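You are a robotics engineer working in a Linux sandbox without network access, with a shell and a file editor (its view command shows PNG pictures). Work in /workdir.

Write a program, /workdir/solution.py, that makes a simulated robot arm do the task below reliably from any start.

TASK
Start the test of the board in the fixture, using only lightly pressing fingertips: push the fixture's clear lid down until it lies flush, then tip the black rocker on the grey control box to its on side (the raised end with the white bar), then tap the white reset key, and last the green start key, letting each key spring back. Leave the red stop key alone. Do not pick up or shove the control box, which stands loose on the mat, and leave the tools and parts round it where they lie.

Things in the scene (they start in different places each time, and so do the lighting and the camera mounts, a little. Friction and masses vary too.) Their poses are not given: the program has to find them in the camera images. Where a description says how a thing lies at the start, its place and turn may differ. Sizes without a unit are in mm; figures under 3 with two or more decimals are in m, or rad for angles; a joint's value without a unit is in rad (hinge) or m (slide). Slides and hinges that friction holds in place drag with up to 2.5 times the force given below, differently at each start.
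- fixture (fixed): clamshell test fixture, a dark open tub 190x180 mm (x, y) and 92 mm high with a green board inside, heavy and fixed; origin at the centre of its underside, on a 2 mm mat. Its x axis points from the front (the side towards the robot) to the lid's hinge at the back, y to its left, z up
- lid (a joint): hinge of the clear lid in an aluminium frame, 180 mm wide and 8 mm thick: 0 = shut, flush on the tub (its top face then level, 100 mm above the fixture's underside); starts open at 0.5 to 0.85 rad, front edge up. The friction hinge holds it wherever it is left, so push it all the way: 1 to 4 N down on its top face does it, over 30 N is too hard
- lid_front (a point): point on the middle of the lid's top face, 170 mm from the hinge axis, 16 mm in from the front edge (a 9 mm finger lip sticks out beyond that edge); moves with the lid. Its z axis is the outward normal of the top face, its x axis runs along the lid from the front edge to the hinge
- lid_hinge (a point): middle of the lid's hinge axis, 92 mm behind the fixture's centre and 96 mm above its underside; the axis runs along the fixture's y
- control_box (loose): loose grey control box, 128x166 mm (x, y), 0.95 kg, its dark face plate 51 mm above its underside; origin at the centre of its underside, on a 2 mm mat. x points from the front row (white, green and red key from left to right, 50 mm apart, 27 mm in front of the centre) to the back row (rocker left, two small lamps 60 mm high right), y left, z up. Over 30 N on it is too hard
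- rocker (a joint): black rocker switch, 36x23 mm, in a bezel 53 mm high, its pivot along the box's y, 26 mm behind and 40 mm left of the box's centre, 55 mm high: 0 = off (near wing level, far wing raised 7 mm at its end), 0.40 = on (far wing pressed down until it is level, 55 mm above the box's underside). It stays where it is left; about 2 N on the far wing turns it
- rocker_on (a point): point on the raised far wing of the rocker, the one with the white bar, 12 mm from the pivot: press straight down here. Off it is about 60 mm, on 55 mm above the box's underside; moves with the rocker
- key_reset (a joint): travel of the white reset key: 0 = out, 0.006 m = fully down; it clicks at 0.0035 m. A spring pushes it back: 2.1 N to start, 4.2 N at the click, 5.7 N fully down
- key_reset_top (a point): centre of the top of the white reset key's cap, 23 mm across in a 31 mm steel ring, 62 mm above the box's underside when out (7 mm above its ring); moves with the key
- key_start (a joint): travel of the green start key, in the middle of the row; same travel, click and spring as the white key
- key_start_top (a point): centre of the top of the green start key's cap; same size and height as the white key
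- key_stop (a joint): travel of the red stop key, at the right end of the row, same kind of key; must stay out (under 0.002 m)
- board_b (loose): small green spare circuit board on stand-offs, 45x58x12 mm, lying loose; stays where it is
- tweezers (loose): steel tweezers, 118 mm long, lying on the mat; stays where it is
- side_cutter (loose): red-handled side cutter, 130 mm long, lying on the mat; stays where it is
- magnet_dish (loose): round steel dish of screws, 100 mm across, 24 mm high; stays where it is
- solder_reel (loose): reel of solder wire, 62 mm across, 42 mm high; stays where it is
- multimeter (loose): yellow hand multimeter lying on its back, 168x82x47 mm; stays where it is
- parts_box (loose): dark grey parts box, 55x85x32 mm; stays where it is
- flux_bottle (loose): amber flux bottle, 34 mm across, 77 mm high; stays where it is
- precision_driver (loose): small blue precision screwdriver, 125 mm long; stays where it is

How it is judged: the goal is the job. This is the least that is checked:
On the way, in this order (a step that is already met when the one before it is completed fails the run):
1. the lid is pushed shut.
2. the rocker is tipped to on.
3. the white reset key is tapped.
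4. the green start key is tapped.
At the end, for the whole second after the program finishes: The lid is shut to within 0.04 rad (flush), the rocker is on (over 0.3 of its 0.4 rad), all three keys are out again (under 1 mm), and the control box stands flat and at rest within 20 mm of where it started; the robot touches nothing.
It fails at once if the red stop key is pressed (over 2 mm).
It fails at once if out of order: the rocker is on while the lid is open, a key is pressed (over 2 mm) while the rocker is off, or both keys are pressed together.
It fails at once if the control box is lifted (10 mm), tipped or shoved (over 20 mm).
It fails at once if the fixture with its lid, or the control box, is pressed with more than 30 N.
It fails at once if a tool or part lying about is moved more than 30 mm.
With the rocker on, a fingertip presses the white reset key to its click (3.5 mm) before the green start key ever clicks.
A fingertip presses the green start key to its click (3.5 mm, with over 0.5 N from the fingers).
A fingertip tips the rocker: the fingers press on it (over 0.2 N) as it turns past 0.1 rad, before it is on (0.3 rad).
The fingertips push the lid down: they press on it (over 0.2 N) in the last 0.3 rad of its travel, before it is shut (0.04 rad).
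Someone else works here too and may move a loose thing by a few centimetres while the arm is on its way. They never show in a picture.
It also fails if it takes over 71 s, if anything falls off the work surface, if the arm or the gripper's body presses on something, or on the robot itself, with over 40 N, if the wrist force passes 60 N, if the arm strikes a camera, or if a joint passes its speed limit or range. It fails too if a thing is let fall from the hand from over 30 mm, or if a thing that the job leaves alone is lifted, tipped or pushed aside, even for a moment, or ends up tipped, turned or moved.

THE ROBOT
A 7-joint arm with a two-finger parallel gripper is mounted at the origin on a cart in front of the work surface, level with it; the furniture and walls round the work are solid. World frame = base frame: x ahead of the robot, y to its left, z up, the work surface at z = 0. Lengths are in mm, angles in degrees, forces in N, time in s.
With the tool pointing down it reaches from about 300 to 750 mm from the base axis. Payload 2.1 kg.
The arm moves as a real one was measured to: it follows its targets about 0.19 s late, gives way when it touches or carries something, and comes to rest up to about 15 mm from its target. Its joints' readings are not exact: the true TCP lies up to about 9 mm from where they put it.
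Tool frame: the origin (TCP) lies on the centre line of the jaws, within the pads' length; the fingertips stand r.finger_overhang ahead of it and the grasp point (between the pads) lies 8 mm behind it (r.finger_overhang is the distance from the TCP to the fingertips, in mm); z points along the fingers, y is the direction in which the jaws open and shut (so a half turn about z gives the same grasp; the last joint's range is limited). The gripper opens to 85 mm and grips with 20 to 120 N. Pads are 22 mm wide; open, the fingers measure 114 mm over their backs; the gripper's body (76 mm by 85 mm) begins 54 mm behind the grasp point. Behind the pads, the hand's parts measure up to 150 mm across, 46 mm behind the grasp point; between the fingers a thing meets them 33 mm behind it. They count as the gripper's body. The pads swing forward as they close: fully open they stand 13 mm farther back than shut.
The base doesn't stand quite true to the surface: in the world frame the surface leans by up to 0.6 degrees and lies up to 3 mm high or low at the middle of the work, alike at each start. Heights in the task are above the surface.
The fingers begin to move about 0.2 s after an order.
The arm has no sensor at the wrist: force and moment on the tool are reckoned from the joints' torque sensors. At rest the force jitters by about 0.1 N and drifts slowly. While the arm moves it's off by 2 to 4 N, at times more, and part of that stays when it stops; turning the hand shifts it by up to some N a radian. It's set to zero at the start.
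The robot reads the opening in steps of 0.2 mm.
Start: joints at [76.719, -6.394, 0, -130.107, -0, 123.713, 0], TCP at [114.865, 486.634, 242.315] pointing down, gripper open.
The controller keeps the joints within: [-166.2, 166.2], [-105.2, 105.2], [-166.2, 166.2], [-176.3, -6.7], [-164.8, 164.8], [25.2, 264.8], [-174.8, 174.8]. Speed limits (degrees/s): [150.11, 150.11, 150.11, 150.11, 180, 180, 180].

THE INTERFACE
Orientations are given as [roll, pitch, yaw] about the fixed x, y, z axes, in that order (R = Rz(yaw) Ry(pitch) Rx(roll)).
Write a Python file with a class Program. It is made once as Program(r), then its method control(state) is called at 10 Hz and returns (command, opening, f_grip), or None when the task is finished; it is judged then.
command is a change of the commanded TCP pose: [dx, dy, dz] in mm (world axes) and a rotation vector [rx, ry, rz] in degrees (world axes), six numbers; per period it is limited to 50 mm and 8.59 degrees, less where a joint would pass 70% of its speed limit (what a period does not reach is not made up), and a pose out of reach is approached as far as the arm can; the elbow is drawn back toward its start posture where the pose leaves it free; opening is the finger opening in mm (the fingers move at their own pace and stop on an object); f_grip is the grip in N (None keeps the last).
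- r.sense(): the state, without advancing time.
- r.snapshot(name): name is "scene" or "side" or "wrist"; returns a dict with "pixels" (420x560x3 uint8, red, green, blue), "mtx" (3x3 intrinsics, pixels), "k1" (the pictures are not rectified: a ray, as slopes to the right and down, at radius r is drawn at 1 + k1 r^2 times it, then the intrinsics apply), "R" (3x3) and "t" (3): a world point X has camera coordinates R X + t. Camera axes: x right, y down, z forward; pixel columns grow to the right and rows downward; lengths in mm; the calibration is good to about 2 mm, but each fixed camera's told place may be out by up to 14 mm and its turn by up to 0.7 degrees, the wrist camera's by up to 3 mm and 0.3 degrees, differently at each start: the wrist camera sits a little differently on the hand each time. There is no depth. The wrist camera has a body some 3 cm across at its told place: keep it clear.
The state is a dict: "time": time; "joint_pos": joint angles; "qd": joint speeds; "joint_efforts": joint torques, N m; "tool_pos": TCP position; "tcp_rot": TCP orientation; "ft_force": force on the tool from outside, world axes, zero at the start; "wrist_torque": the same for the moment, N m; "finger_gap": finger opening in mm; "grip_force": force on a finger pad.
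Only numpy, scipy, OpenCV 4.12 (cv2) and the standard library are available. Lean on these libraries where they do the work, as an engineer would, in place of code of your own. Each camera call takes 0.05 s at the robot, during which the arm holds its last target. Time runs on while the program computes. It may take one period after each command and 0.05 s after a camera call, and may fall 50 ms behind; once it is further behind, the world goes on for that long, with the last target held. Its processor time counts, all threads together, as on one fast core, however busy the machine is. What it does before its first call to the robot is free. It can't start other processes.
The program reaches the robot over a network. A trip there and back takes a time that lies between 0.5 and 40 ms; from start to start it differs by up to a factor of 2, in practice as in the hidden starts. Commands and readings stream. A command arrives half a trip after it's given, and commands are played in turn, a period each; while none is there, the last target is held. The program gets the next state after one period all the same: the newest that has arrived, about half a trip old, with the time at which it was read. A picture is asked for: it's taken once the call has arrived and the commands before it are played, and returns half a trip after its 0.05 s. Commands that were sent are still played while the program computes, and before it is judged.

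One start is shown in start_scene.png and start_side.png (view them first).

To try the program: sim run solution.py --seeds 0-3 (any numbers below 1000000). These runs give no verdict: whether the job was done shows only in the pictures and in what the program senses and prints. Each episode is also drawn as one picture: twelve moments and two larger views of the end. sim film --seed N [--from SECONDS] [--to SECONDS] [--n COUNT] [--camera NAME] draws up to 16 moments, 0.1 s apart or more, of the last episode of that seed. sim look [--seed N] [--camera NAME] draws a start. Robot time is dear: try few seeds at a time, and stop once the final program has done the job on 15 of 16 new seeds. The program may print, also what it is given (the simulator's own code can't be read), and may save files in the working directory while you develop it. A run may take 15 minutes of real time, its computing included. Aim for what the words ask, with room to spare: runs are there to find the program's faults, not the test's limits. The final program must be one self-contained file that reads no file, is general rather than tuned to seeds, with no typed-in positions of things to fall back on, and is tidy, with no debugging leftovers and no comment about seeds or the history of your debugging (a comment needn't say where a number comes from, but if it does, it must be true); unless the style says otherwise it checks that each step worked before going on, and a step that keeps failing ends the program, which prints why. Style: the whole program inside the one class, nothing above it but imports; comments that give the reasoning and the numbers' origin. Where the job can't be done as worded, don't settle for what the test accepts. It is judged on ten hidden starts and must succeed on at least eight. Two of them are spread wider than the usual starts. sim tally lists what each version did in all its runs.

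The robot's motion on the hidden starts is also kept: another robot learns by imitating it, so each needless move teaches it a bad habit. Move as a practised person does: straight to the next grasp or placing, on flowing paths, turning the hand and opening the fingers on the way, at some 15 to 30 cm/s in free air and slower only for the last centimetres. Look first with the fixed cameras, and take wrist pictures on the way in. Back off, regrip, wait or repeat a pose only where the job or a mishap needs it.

View /workdir/start_scene.png

View /workdir/start_side.png

```bash
cd /workdir; ls -la; sim --help; sim run --help; sim look --help; sim film --help; nproc; python3 -c "import cv2,scipy,numpy;print(cv2.__version__,scipy.__version__,numpy.__version__)"; python3 -c "import matplotlib"
```

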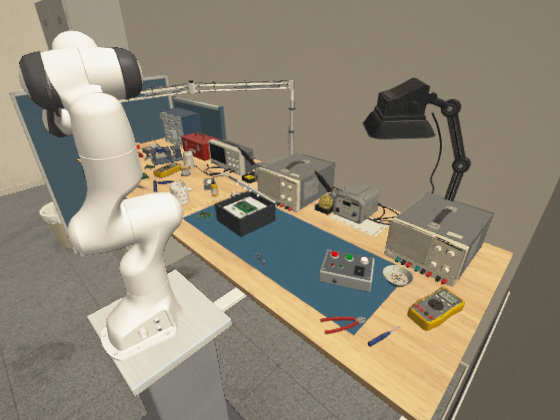

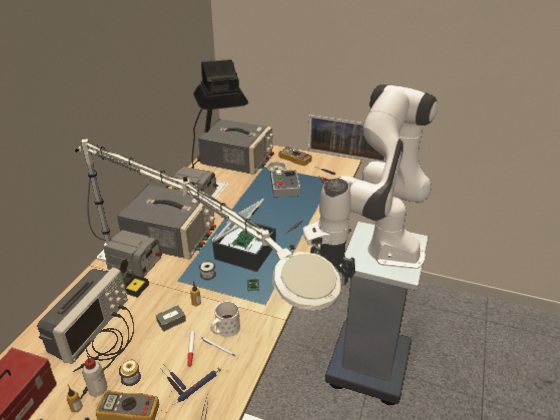

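```text
total 696
drwxr-xr-x  3 agent agent   4096 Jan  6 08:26 .
drwxr-xr-x 23 root  root    4096 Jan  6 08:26 ..
drwxr-xr-x  2 agent agent   4096 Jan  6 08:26 pics
-rw-r--r--  1 agent agent 370060 Jan  1  1970 start_scene.png
-rw-r--r--  1 agent agent 327042 Jan  1  1970 start_side.png
usage: sim [-h] {run,look,film,tally} ...

positional arguments:
  {run,look,film,tally}

options:
  -h, --help            show this help message and exit
usage: sim run [-h] [--seeds SEEDS] [--film] program

positional arguments:
  program

options:
  -h, --help     show this help message and exit
  --seeds SEEDS
  --film
usage: sim look [-h] [--seed SEED] [--camera CAMERA]

options:
  -h, --help       show this help message and exit
  --seed SEED
  --camera CAMERA
usage: sim film [-h] [--seed SEED] [--from START] [--to STOP] [--n N]
                [--camera CAMERA]

options:
  -h, --help       show this help message and exit
  --seed SEED
  --from START
  --to STOP
  --n N
  --camera CAMERA
4
4.12.0 1.16.1 2.3.5
Traceback (most recent call last):
  File "<string>", line 1, in <module>
    import matplotlib
ModuleNotFoundError: No module named 'matplotlib'
```

```bash
cd /workdir; for s in 0 1 2; do sim look --seed $s; done; sim look --seed 0 --camera wrist; ls pics; sim tally
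```

```text
picture: /workdir/pics/look_1.png
picture: /workdir/pics/look_2.png
picture: /workdir/pics/look_3.png
picture: /workdir/pics/look_4.png
look_1.png
look_2.png
look_3.png
look_4.png
no runs yet
```

View /workdir/pics/look_1.png

View /workdir/pics/look_2.png

View /workdir/pics/look_4.png

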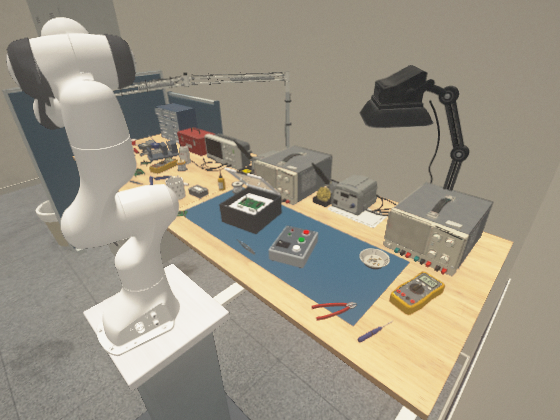

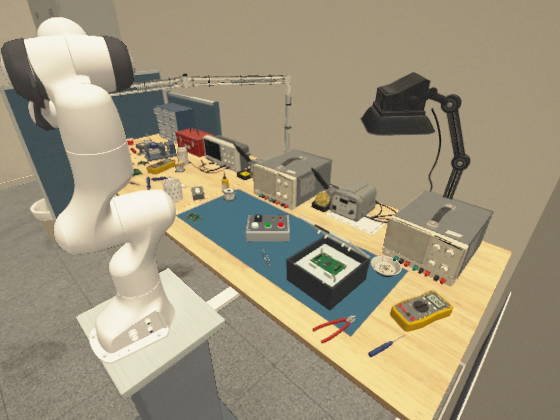

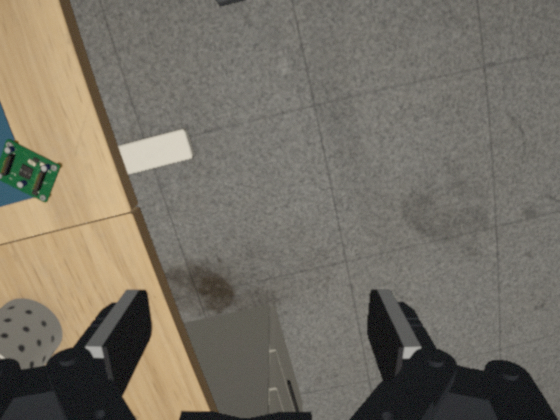

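```bash
cd /workdir; mkdir -p data; cat > grab.py <<'E'
import numpy as np, pickle, os, glob
class Program:
    def __init__(s, r):
        s.r=r
        d={n:r.snapshot(n) for n in ("scene","side","wrist")}
        d['state']=r.sense()
        n=len(glob.glob('/workdir/data/g*.pkl'))
        import hashlib
        h=hashlib.md5(d['scene']['pixels'].tobytes()).hexdigest()[:6]
        pickle.dump(d,open(f'/workdir/data/g_{h}.pkl','wb'))
        print(h, r.finger_overhang, [a for a in dir(r) if a[0]!='_'])
        np.set_printoptions(precision=3,suppress=True)
        print(d['state'])
        for n in ("scene","side","wrist"):
            c=d[n]; print(n,c['mtx'].tolist(),c['k1'],-np.array(c['R']).T@c['t'],np.array(c['R']))
    def control(s,st): return None
E
time sim run grab.py --seeds 0-1; ls data
```

```text
seed 0: ran (1.46 s)
  peaks (forces smoothed over 0.04 s; joint_speed as a share of its limit): {'wrist_N': 0.04, 'joint_speed': 0.0}
  printed:
    3c27bb 11.0 ['PlanningError', 'finger_overhang', 'sense', 'snapshot']
    {'time': 0.1583, 'joint_pos': array([  76.719,   -6.296,    0.   , -130.139,   -0.   ,  123.723,
             -0.   ]), 'qd': array([ 0.301,  0.002, -0.036, -0.011, -0.064,  0.031,  0.16 ]), 'joint_efforts': array([  0.075, -26.714,  -0.044,  23.116,   0.611,   2.502,   0.09 ]), 'tool_pos': array([114.787, 486.3  , 241.221]), 'tcp_rot': array([180.   ,   0.12 ,  76.719]), 'ft_force': array([-0.005, -0.002, -0.041]), 'wrist_torque': array([-0.014, -0.004, -0.004]), 'grip_force': 0.0, 'finger_gap': 85.491}
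    scene [[310.1940398310127, 0.0, 278.05075753988757], [0.0, 310.1940398310127, 207.83476499526068], [0.0, 0.0, 1.0]] -0.028806329057602165 [-193.455 -707.525  716.847] [[ 0.686 -0.727 -0.03 ]
     [-0.385 -0.327 -0.863]
     [ 0.618  0.604 -0.504]]
    side [[518.2504901148757, 0.0, 268.7854081581116], [0.0, 518.2504901148757, 196.18668450884286], [0.0, 0.0, 1.0]] 0.010748322279770421 [-173.83  1699.59  1312.797] [[-0.934 -0.357 -0.006]
     [-0.187  0.503 -0.844]
     [ 0.304 -0.787 -0.537]]
    wrist [[383.36174434507416, 0.0, 279.7158857219875], [0.0, 383.36174434507416, 211.49497576354364], [0.0, 0.0, 1.0]] -0.09053325631772914 [ 86.271 409.568 372.629] [[-0.973  0.229 -0.   ]
     [ 0.217  0.924  0.314]
     [ 0.072  0.306 -0.949]]
seed 1: ran (1.47 s)
  peaks (forces smoothed over 0.04 s; joint_speed as a share of its limit): {'wrist_N': 0.04, 'joint_speed': 0.0}
  printed:
    0332ec 11.0 ['PlanningError', 'finger_overhang', 'sense', 'snapshot']
    {'time': 0.1667, 'joint_pos': array([  76.719,   -6.296,    0.   , -130.14 ,    0.   ,  123.723,
             -0.   ]), 'qd': array([-0.146, -0.061, -0.057,  0.007, -0.249,  0.106, -0.039]), 'joint_efforts': array([  0.021, -26.812,  -0.084,  23.124,   0.649,   2.462,   0.037]), 'tool_pos': array([114.784, 486.299, 241.22 ]), 'tcp_rot': array([-180.   ,    0.121,   76.719]), 'ft_force': array([-0.027,  0.035,  0.039]), 'wrist_torque': array([0.   , 0.003, 0.001]), 'grip_force': 0.0, 'finger_gap': 85.491}
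    scene [[310.1940398310127, 0.0, 278.05075753988757], [0.0, 310.1940398310127, 207.83476499526068], [0.0, 0.0, 1.0]] -0.028806329057602165 [-173.821 -686.834  711.736] [[ 0.694 -0.72  -0.   ]
     [-0.36  -0.347 -0.866]
     [ 0.623  0.602 -0.5  ]]
    side [[518.2504901148757, 0.0, 268.7854081581116], [0.0, 518.2504901148757, 196.18668450884286], [0.0, 0.0, 1.0]] 0.010748322279770421 [-156.033 1703.896 1336.942] [[-0.939 -0.345 -0.002]
     [-0.185  0.508 -0.841]
     [ 0.291 -0.789 -0.541]]
    wrist [[383.36174434507416, 0.0, 279.7158857219875], [0.0, 383.36174434507416, 211.49497576354364], [0.0, 0.0, 1.0]] -0.09053325631772914 [ 86.273 409.568 372.627] [[-0.973  0.229 -0.   ]
     [ 0.217  0.924  0.314]
     [ 0.072  0.306 -0.949]]
2 run
g_0332ec.pkl
g_3c27bb.pkl

real	0m3.292s
user	0m0.021s
sys	0m0.004s
```

```bash
cd /workdir; mv data/g_3c27bb.pkl data/s0.pkl; mv data/g_0332ec.pkl data/s1.pkl; sim run grab.py --seeds 2-23 > grab.log; grep -A2 '^seed' grab.log | head -3; python3 - <<'E'
import re,os,pickle,cv2,numpy as np
t=open('grab.log').read()
for s,h in re.findall(r'seed (\d+):.*?printed:\s+(\w{6}) ',t,re.S): os.rename(f'data/g_{h}.pkl',f'data/s{s}.pkl')
for cam,(x0,y0,x1,y1) in (('scene',(150,140,450,350)),('side',(140,130,380,320))):
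  for k in range(2):
    ims=[]
    for s in range(12*k,12*k+12):
        d=pickle.load(open(f'data/s{s}.pkl','rb'))
        im=cv2.resize(d[cam]['pixels'][y0:y1,x0:x1,::-1],(600,int(600*(y1-y0)/(x1-x0))),interpolation=cv2.INTER_CUBIC)
        cv2.putText(im,str(s),(5,25),0,1,(0,255,255),2);ims.append(im)
    cv2.imwrite(f'm_{cam}{k}.png',np.vstack([np.hstack(ims[i:i+3]) for i in range(0,12,3)]))
E
```

View /workdir/m_scene0.png

View /workdir/m_side0.png

View /workdir/m_scene1.png

```text
seed 2: ran (1.46 s)
  peaks (forces smoothed over 0.04 s; joint_speed as a share of its limit): {'wrist_N': 0.04, 'joint_speed': 0.0}
  printed:
```

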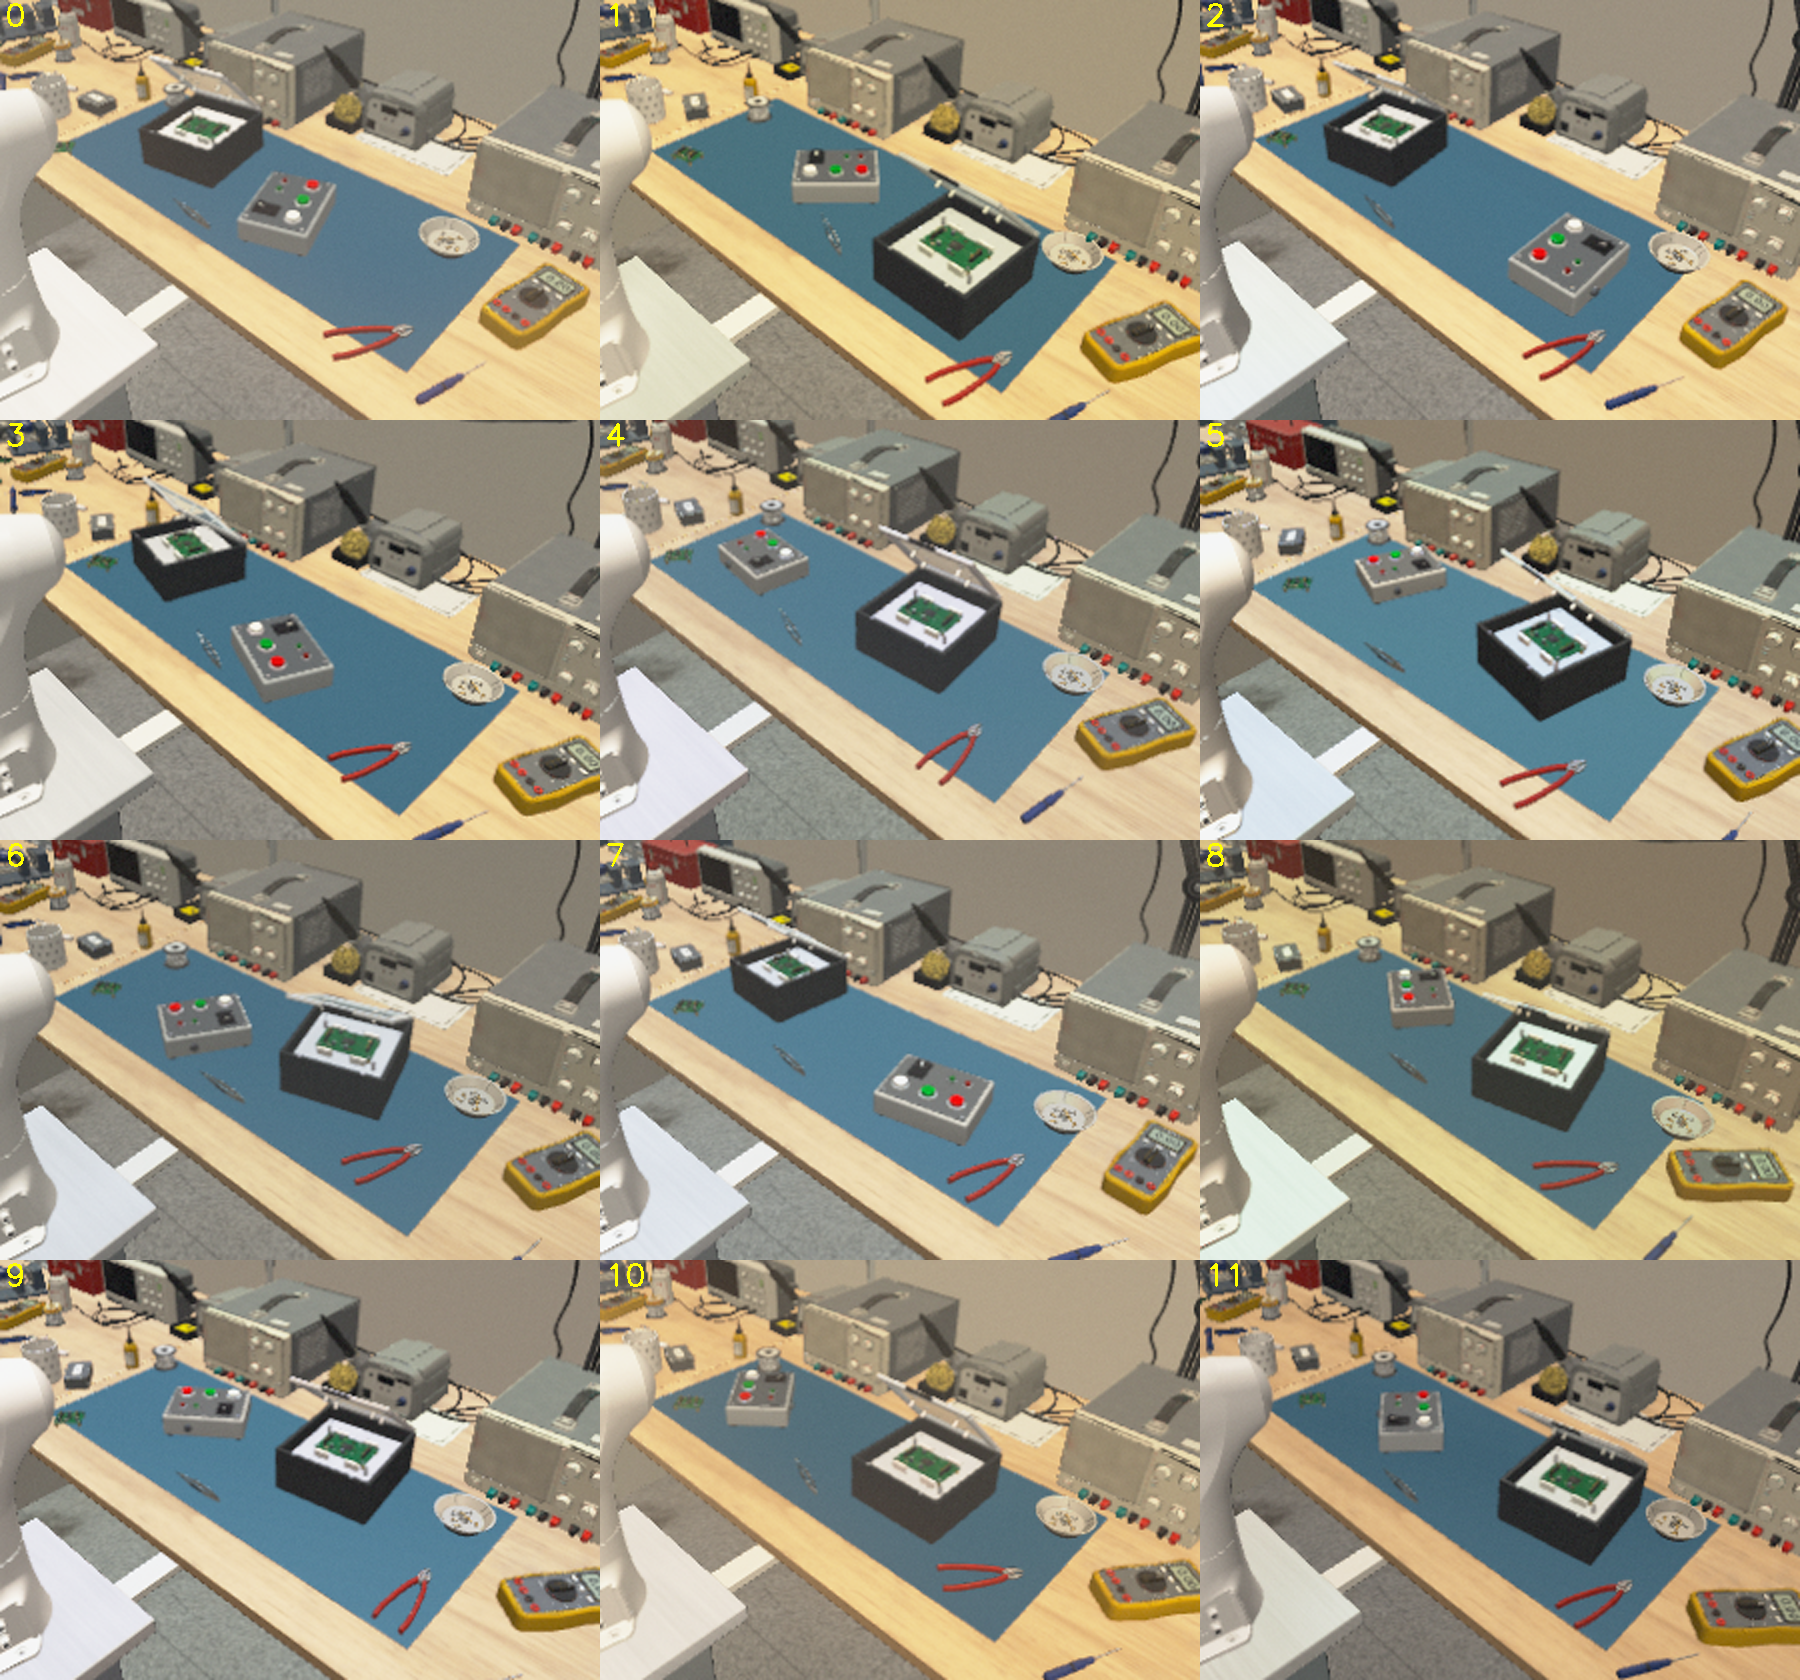

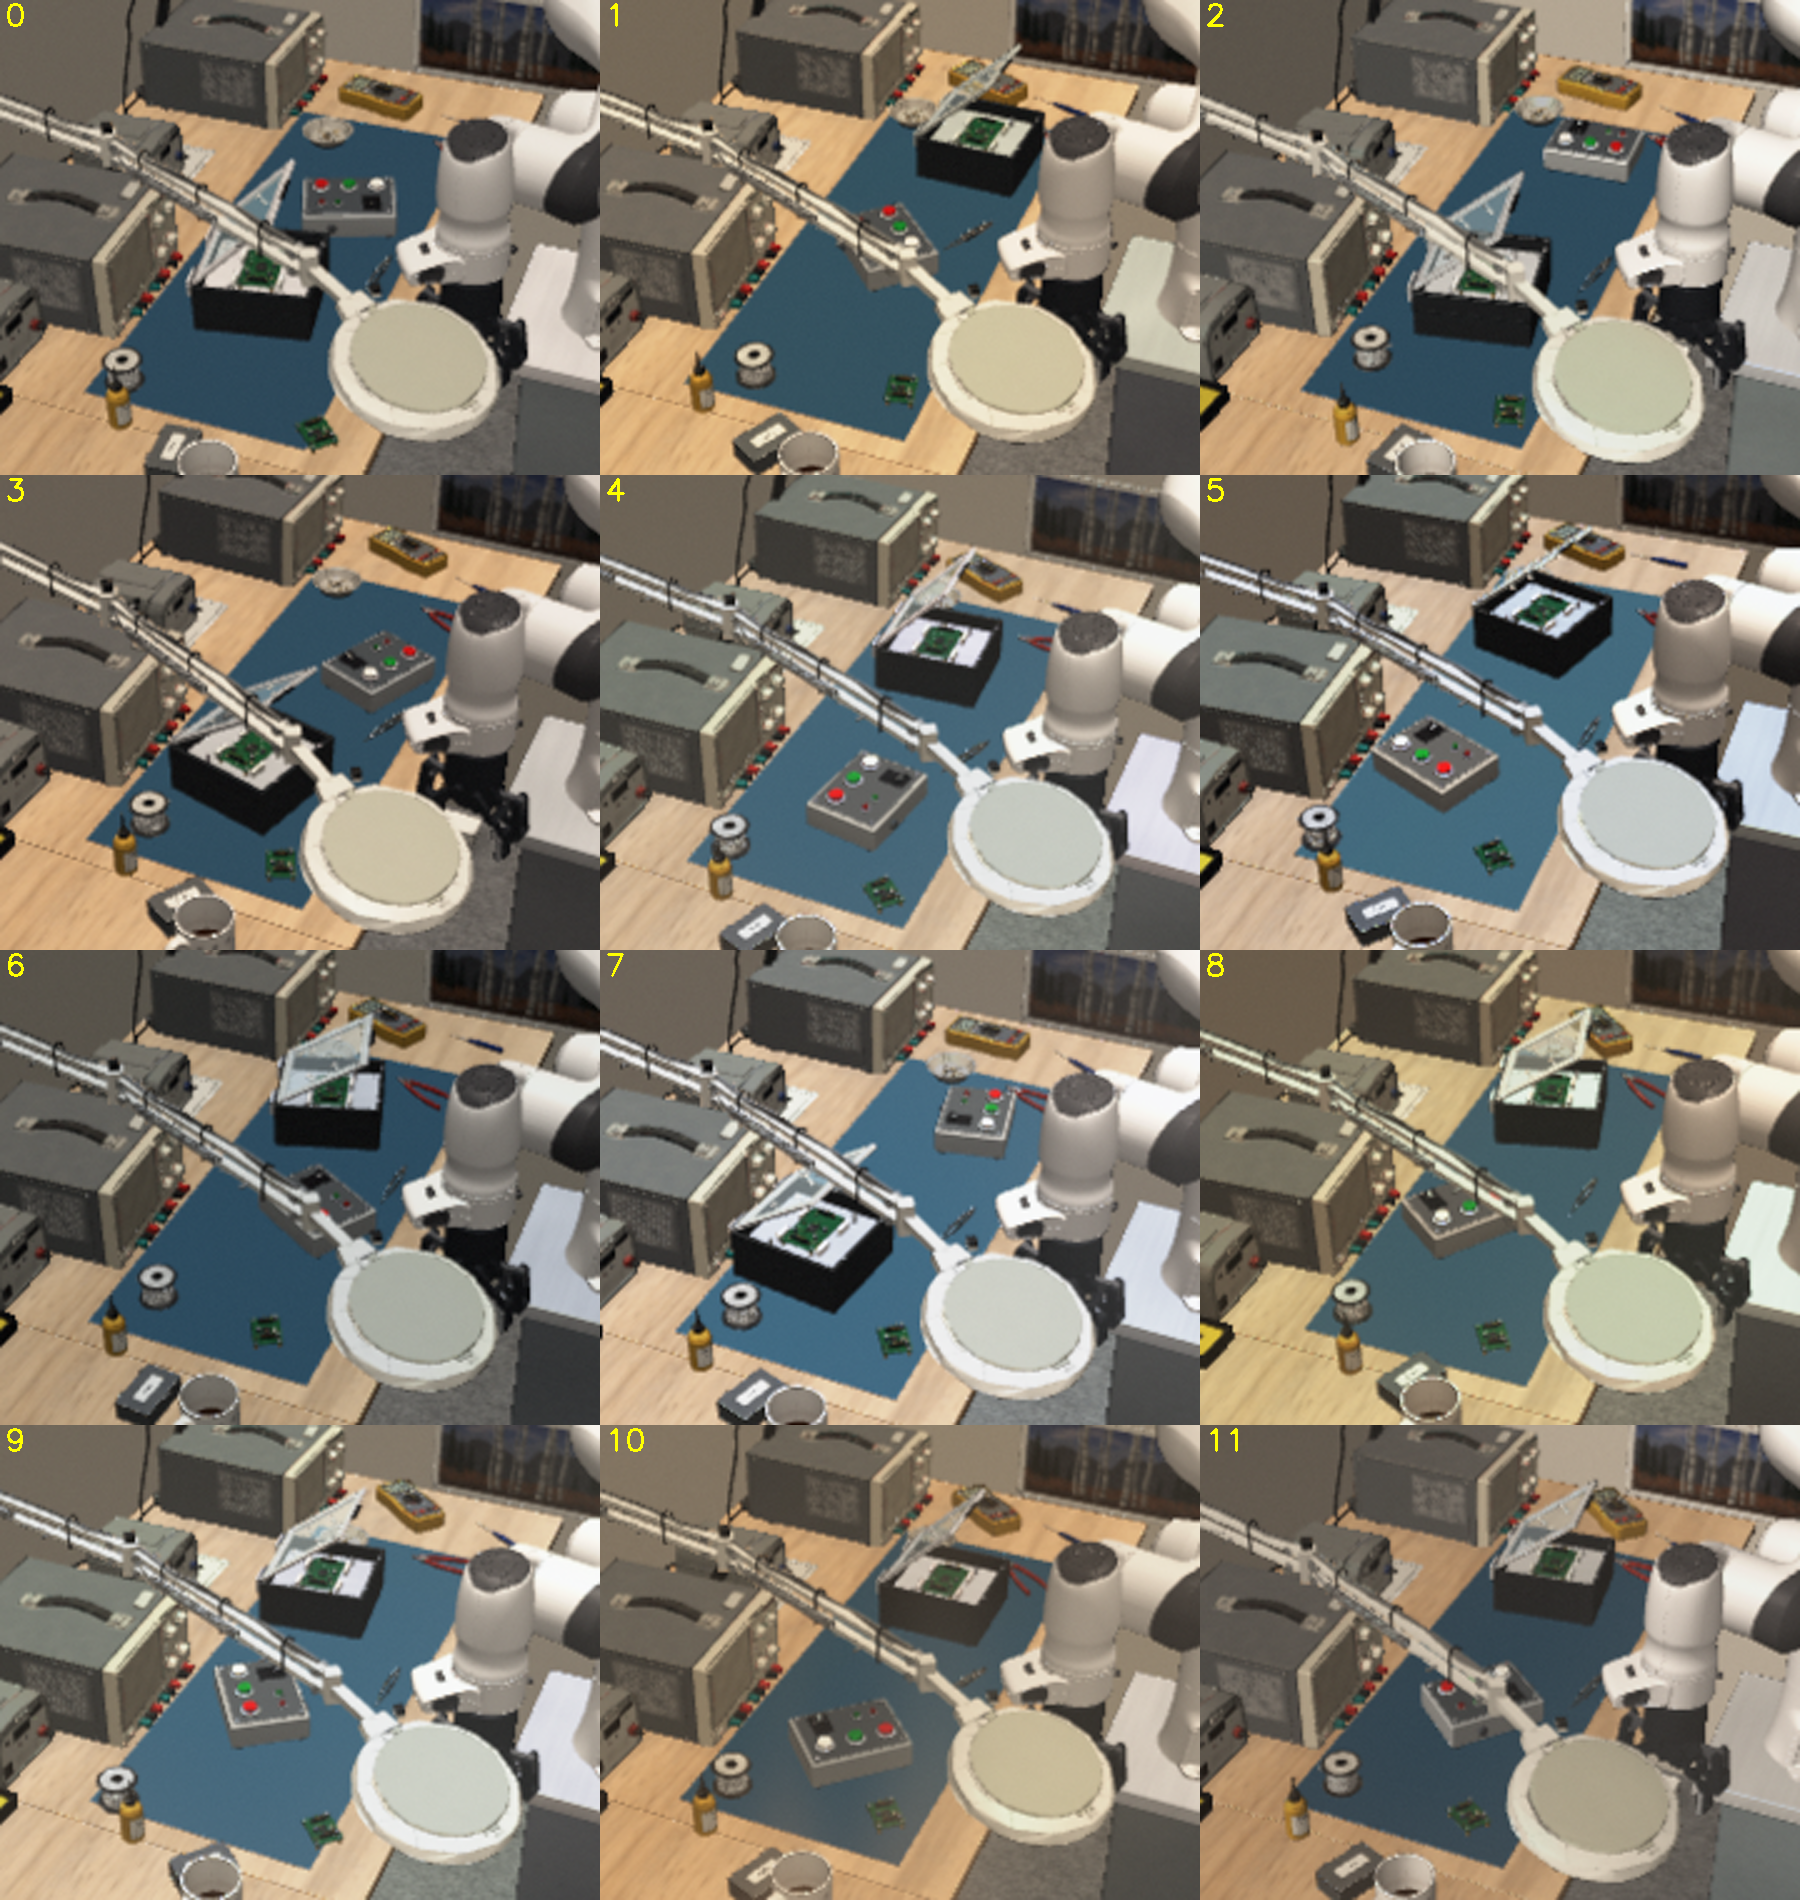

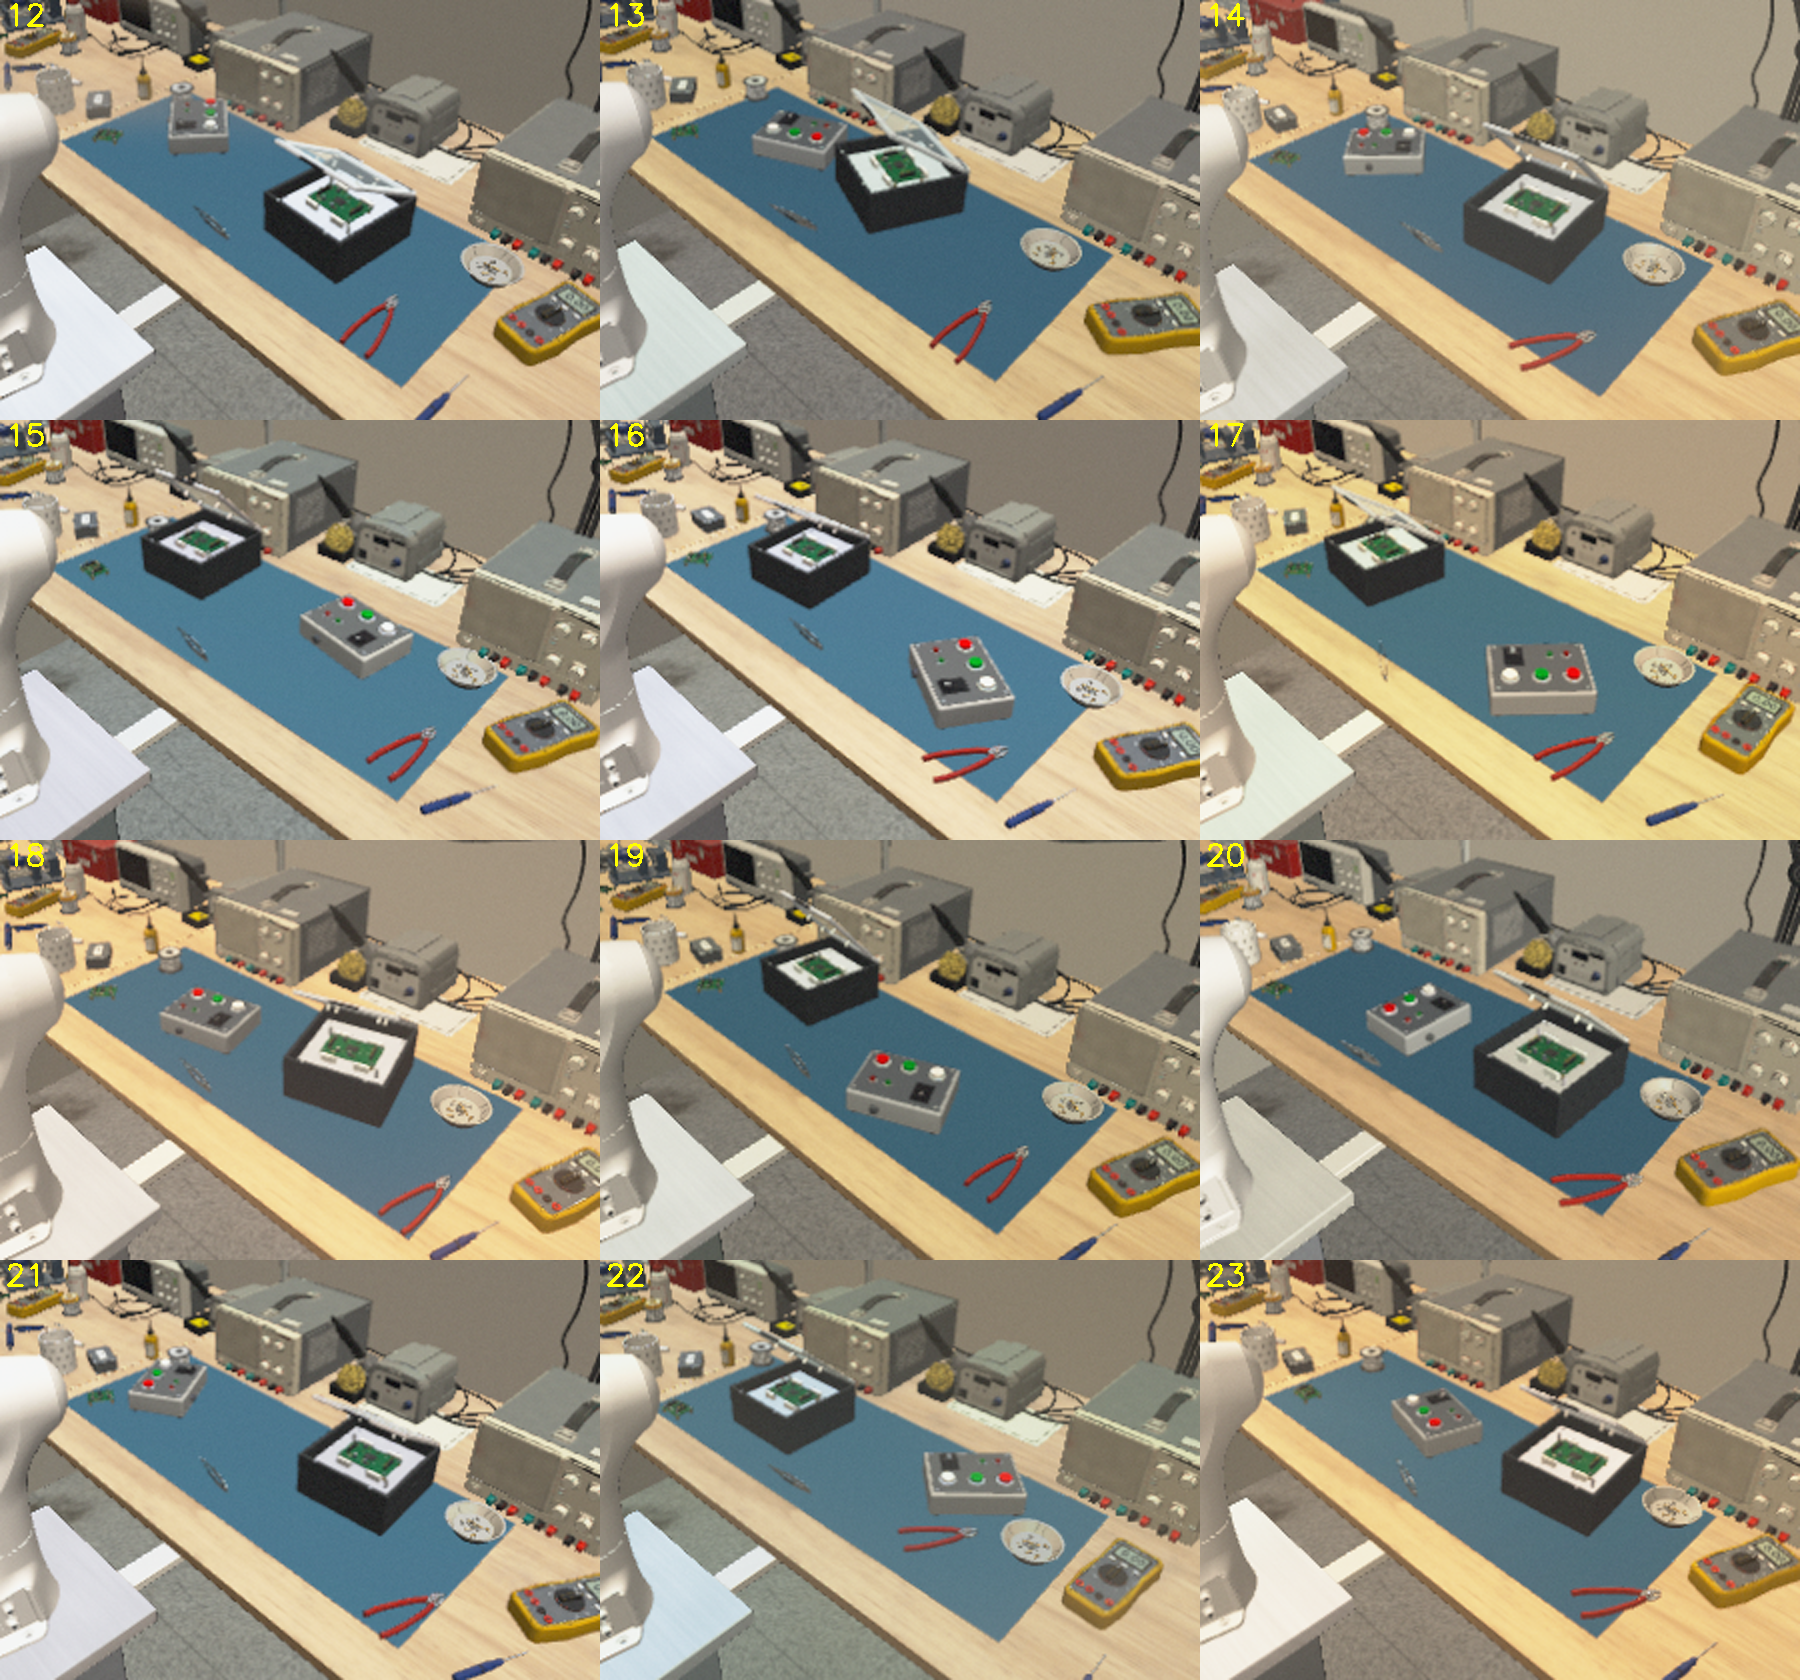

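```bash
cd /workdir; cat > lib.py <<'E'
import numpy as np, cv2, pickle
from scipy.optimize import minimize
np.set_printoptions(precision=1,suppress=True,linewidth=170)
def load(s): return pickle.load(open(f'data/s{s}.pkl','rb'))
def proj(c,X):
    P=np.asarray(X,float)@c['R'].T+c['t']; s=P[...,:2]/P[...,2:]
    s=s*(1+c['k1']*(s**2).sum(-1,keepdims=True)); return s*np.diag(c['mtx'])[:2]+c['mtx'][:2,2]
def ray(c,uv):
    d=(np.asarray(uv,float)-c['mtx'][:2,2])/np.diag(c['mtx'])[:2]; s=d
    for _ in range(6): s=d/(1+c['k1']*(s**2).sum(-1,keepdims=True))
    return np.concatenate([s,np.ones_like(s[...,:1])],-1)@c['R']
def eye(c): return -c['R'].T@c['t']
def plane(c,uv,z):
    d=ray(c,uv);o=eye(c);return o+d*((z-o[2])/d[...,2:])
def tri(*obs):
    A=0;b=0
    for c,uv in obs:
        d=ray(c,uv);d/=np.linalg.norm(d);M=np.eye(3)-np.outer(d,d);A=A+M;b=b+M@eye(c)
    return np.linalg.solve(A,b)
E
python3 - <<'E'
from lib import *
d=load(0)
for n in ('scene','side'): cv2.imwrite(f'big_{n}.png',cv2.resize(d[n]['pixels'][...,::-1],None,fx=3,fy=3,interpolation=cv2.INTER_CUBIC))
print(plane(d['scene'],[[186,212],[353,325],[409,262],[235,188]],0))
E
```

View /workdir/big_scene.png

View /workdir/big_side.png

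```text
[[ 384.   446.1    0. ]
 [ 351.6 -449.     0. ]
 [ 708.8 -452.8    0. ]
 [ 688.   462.2    0. ]]
```

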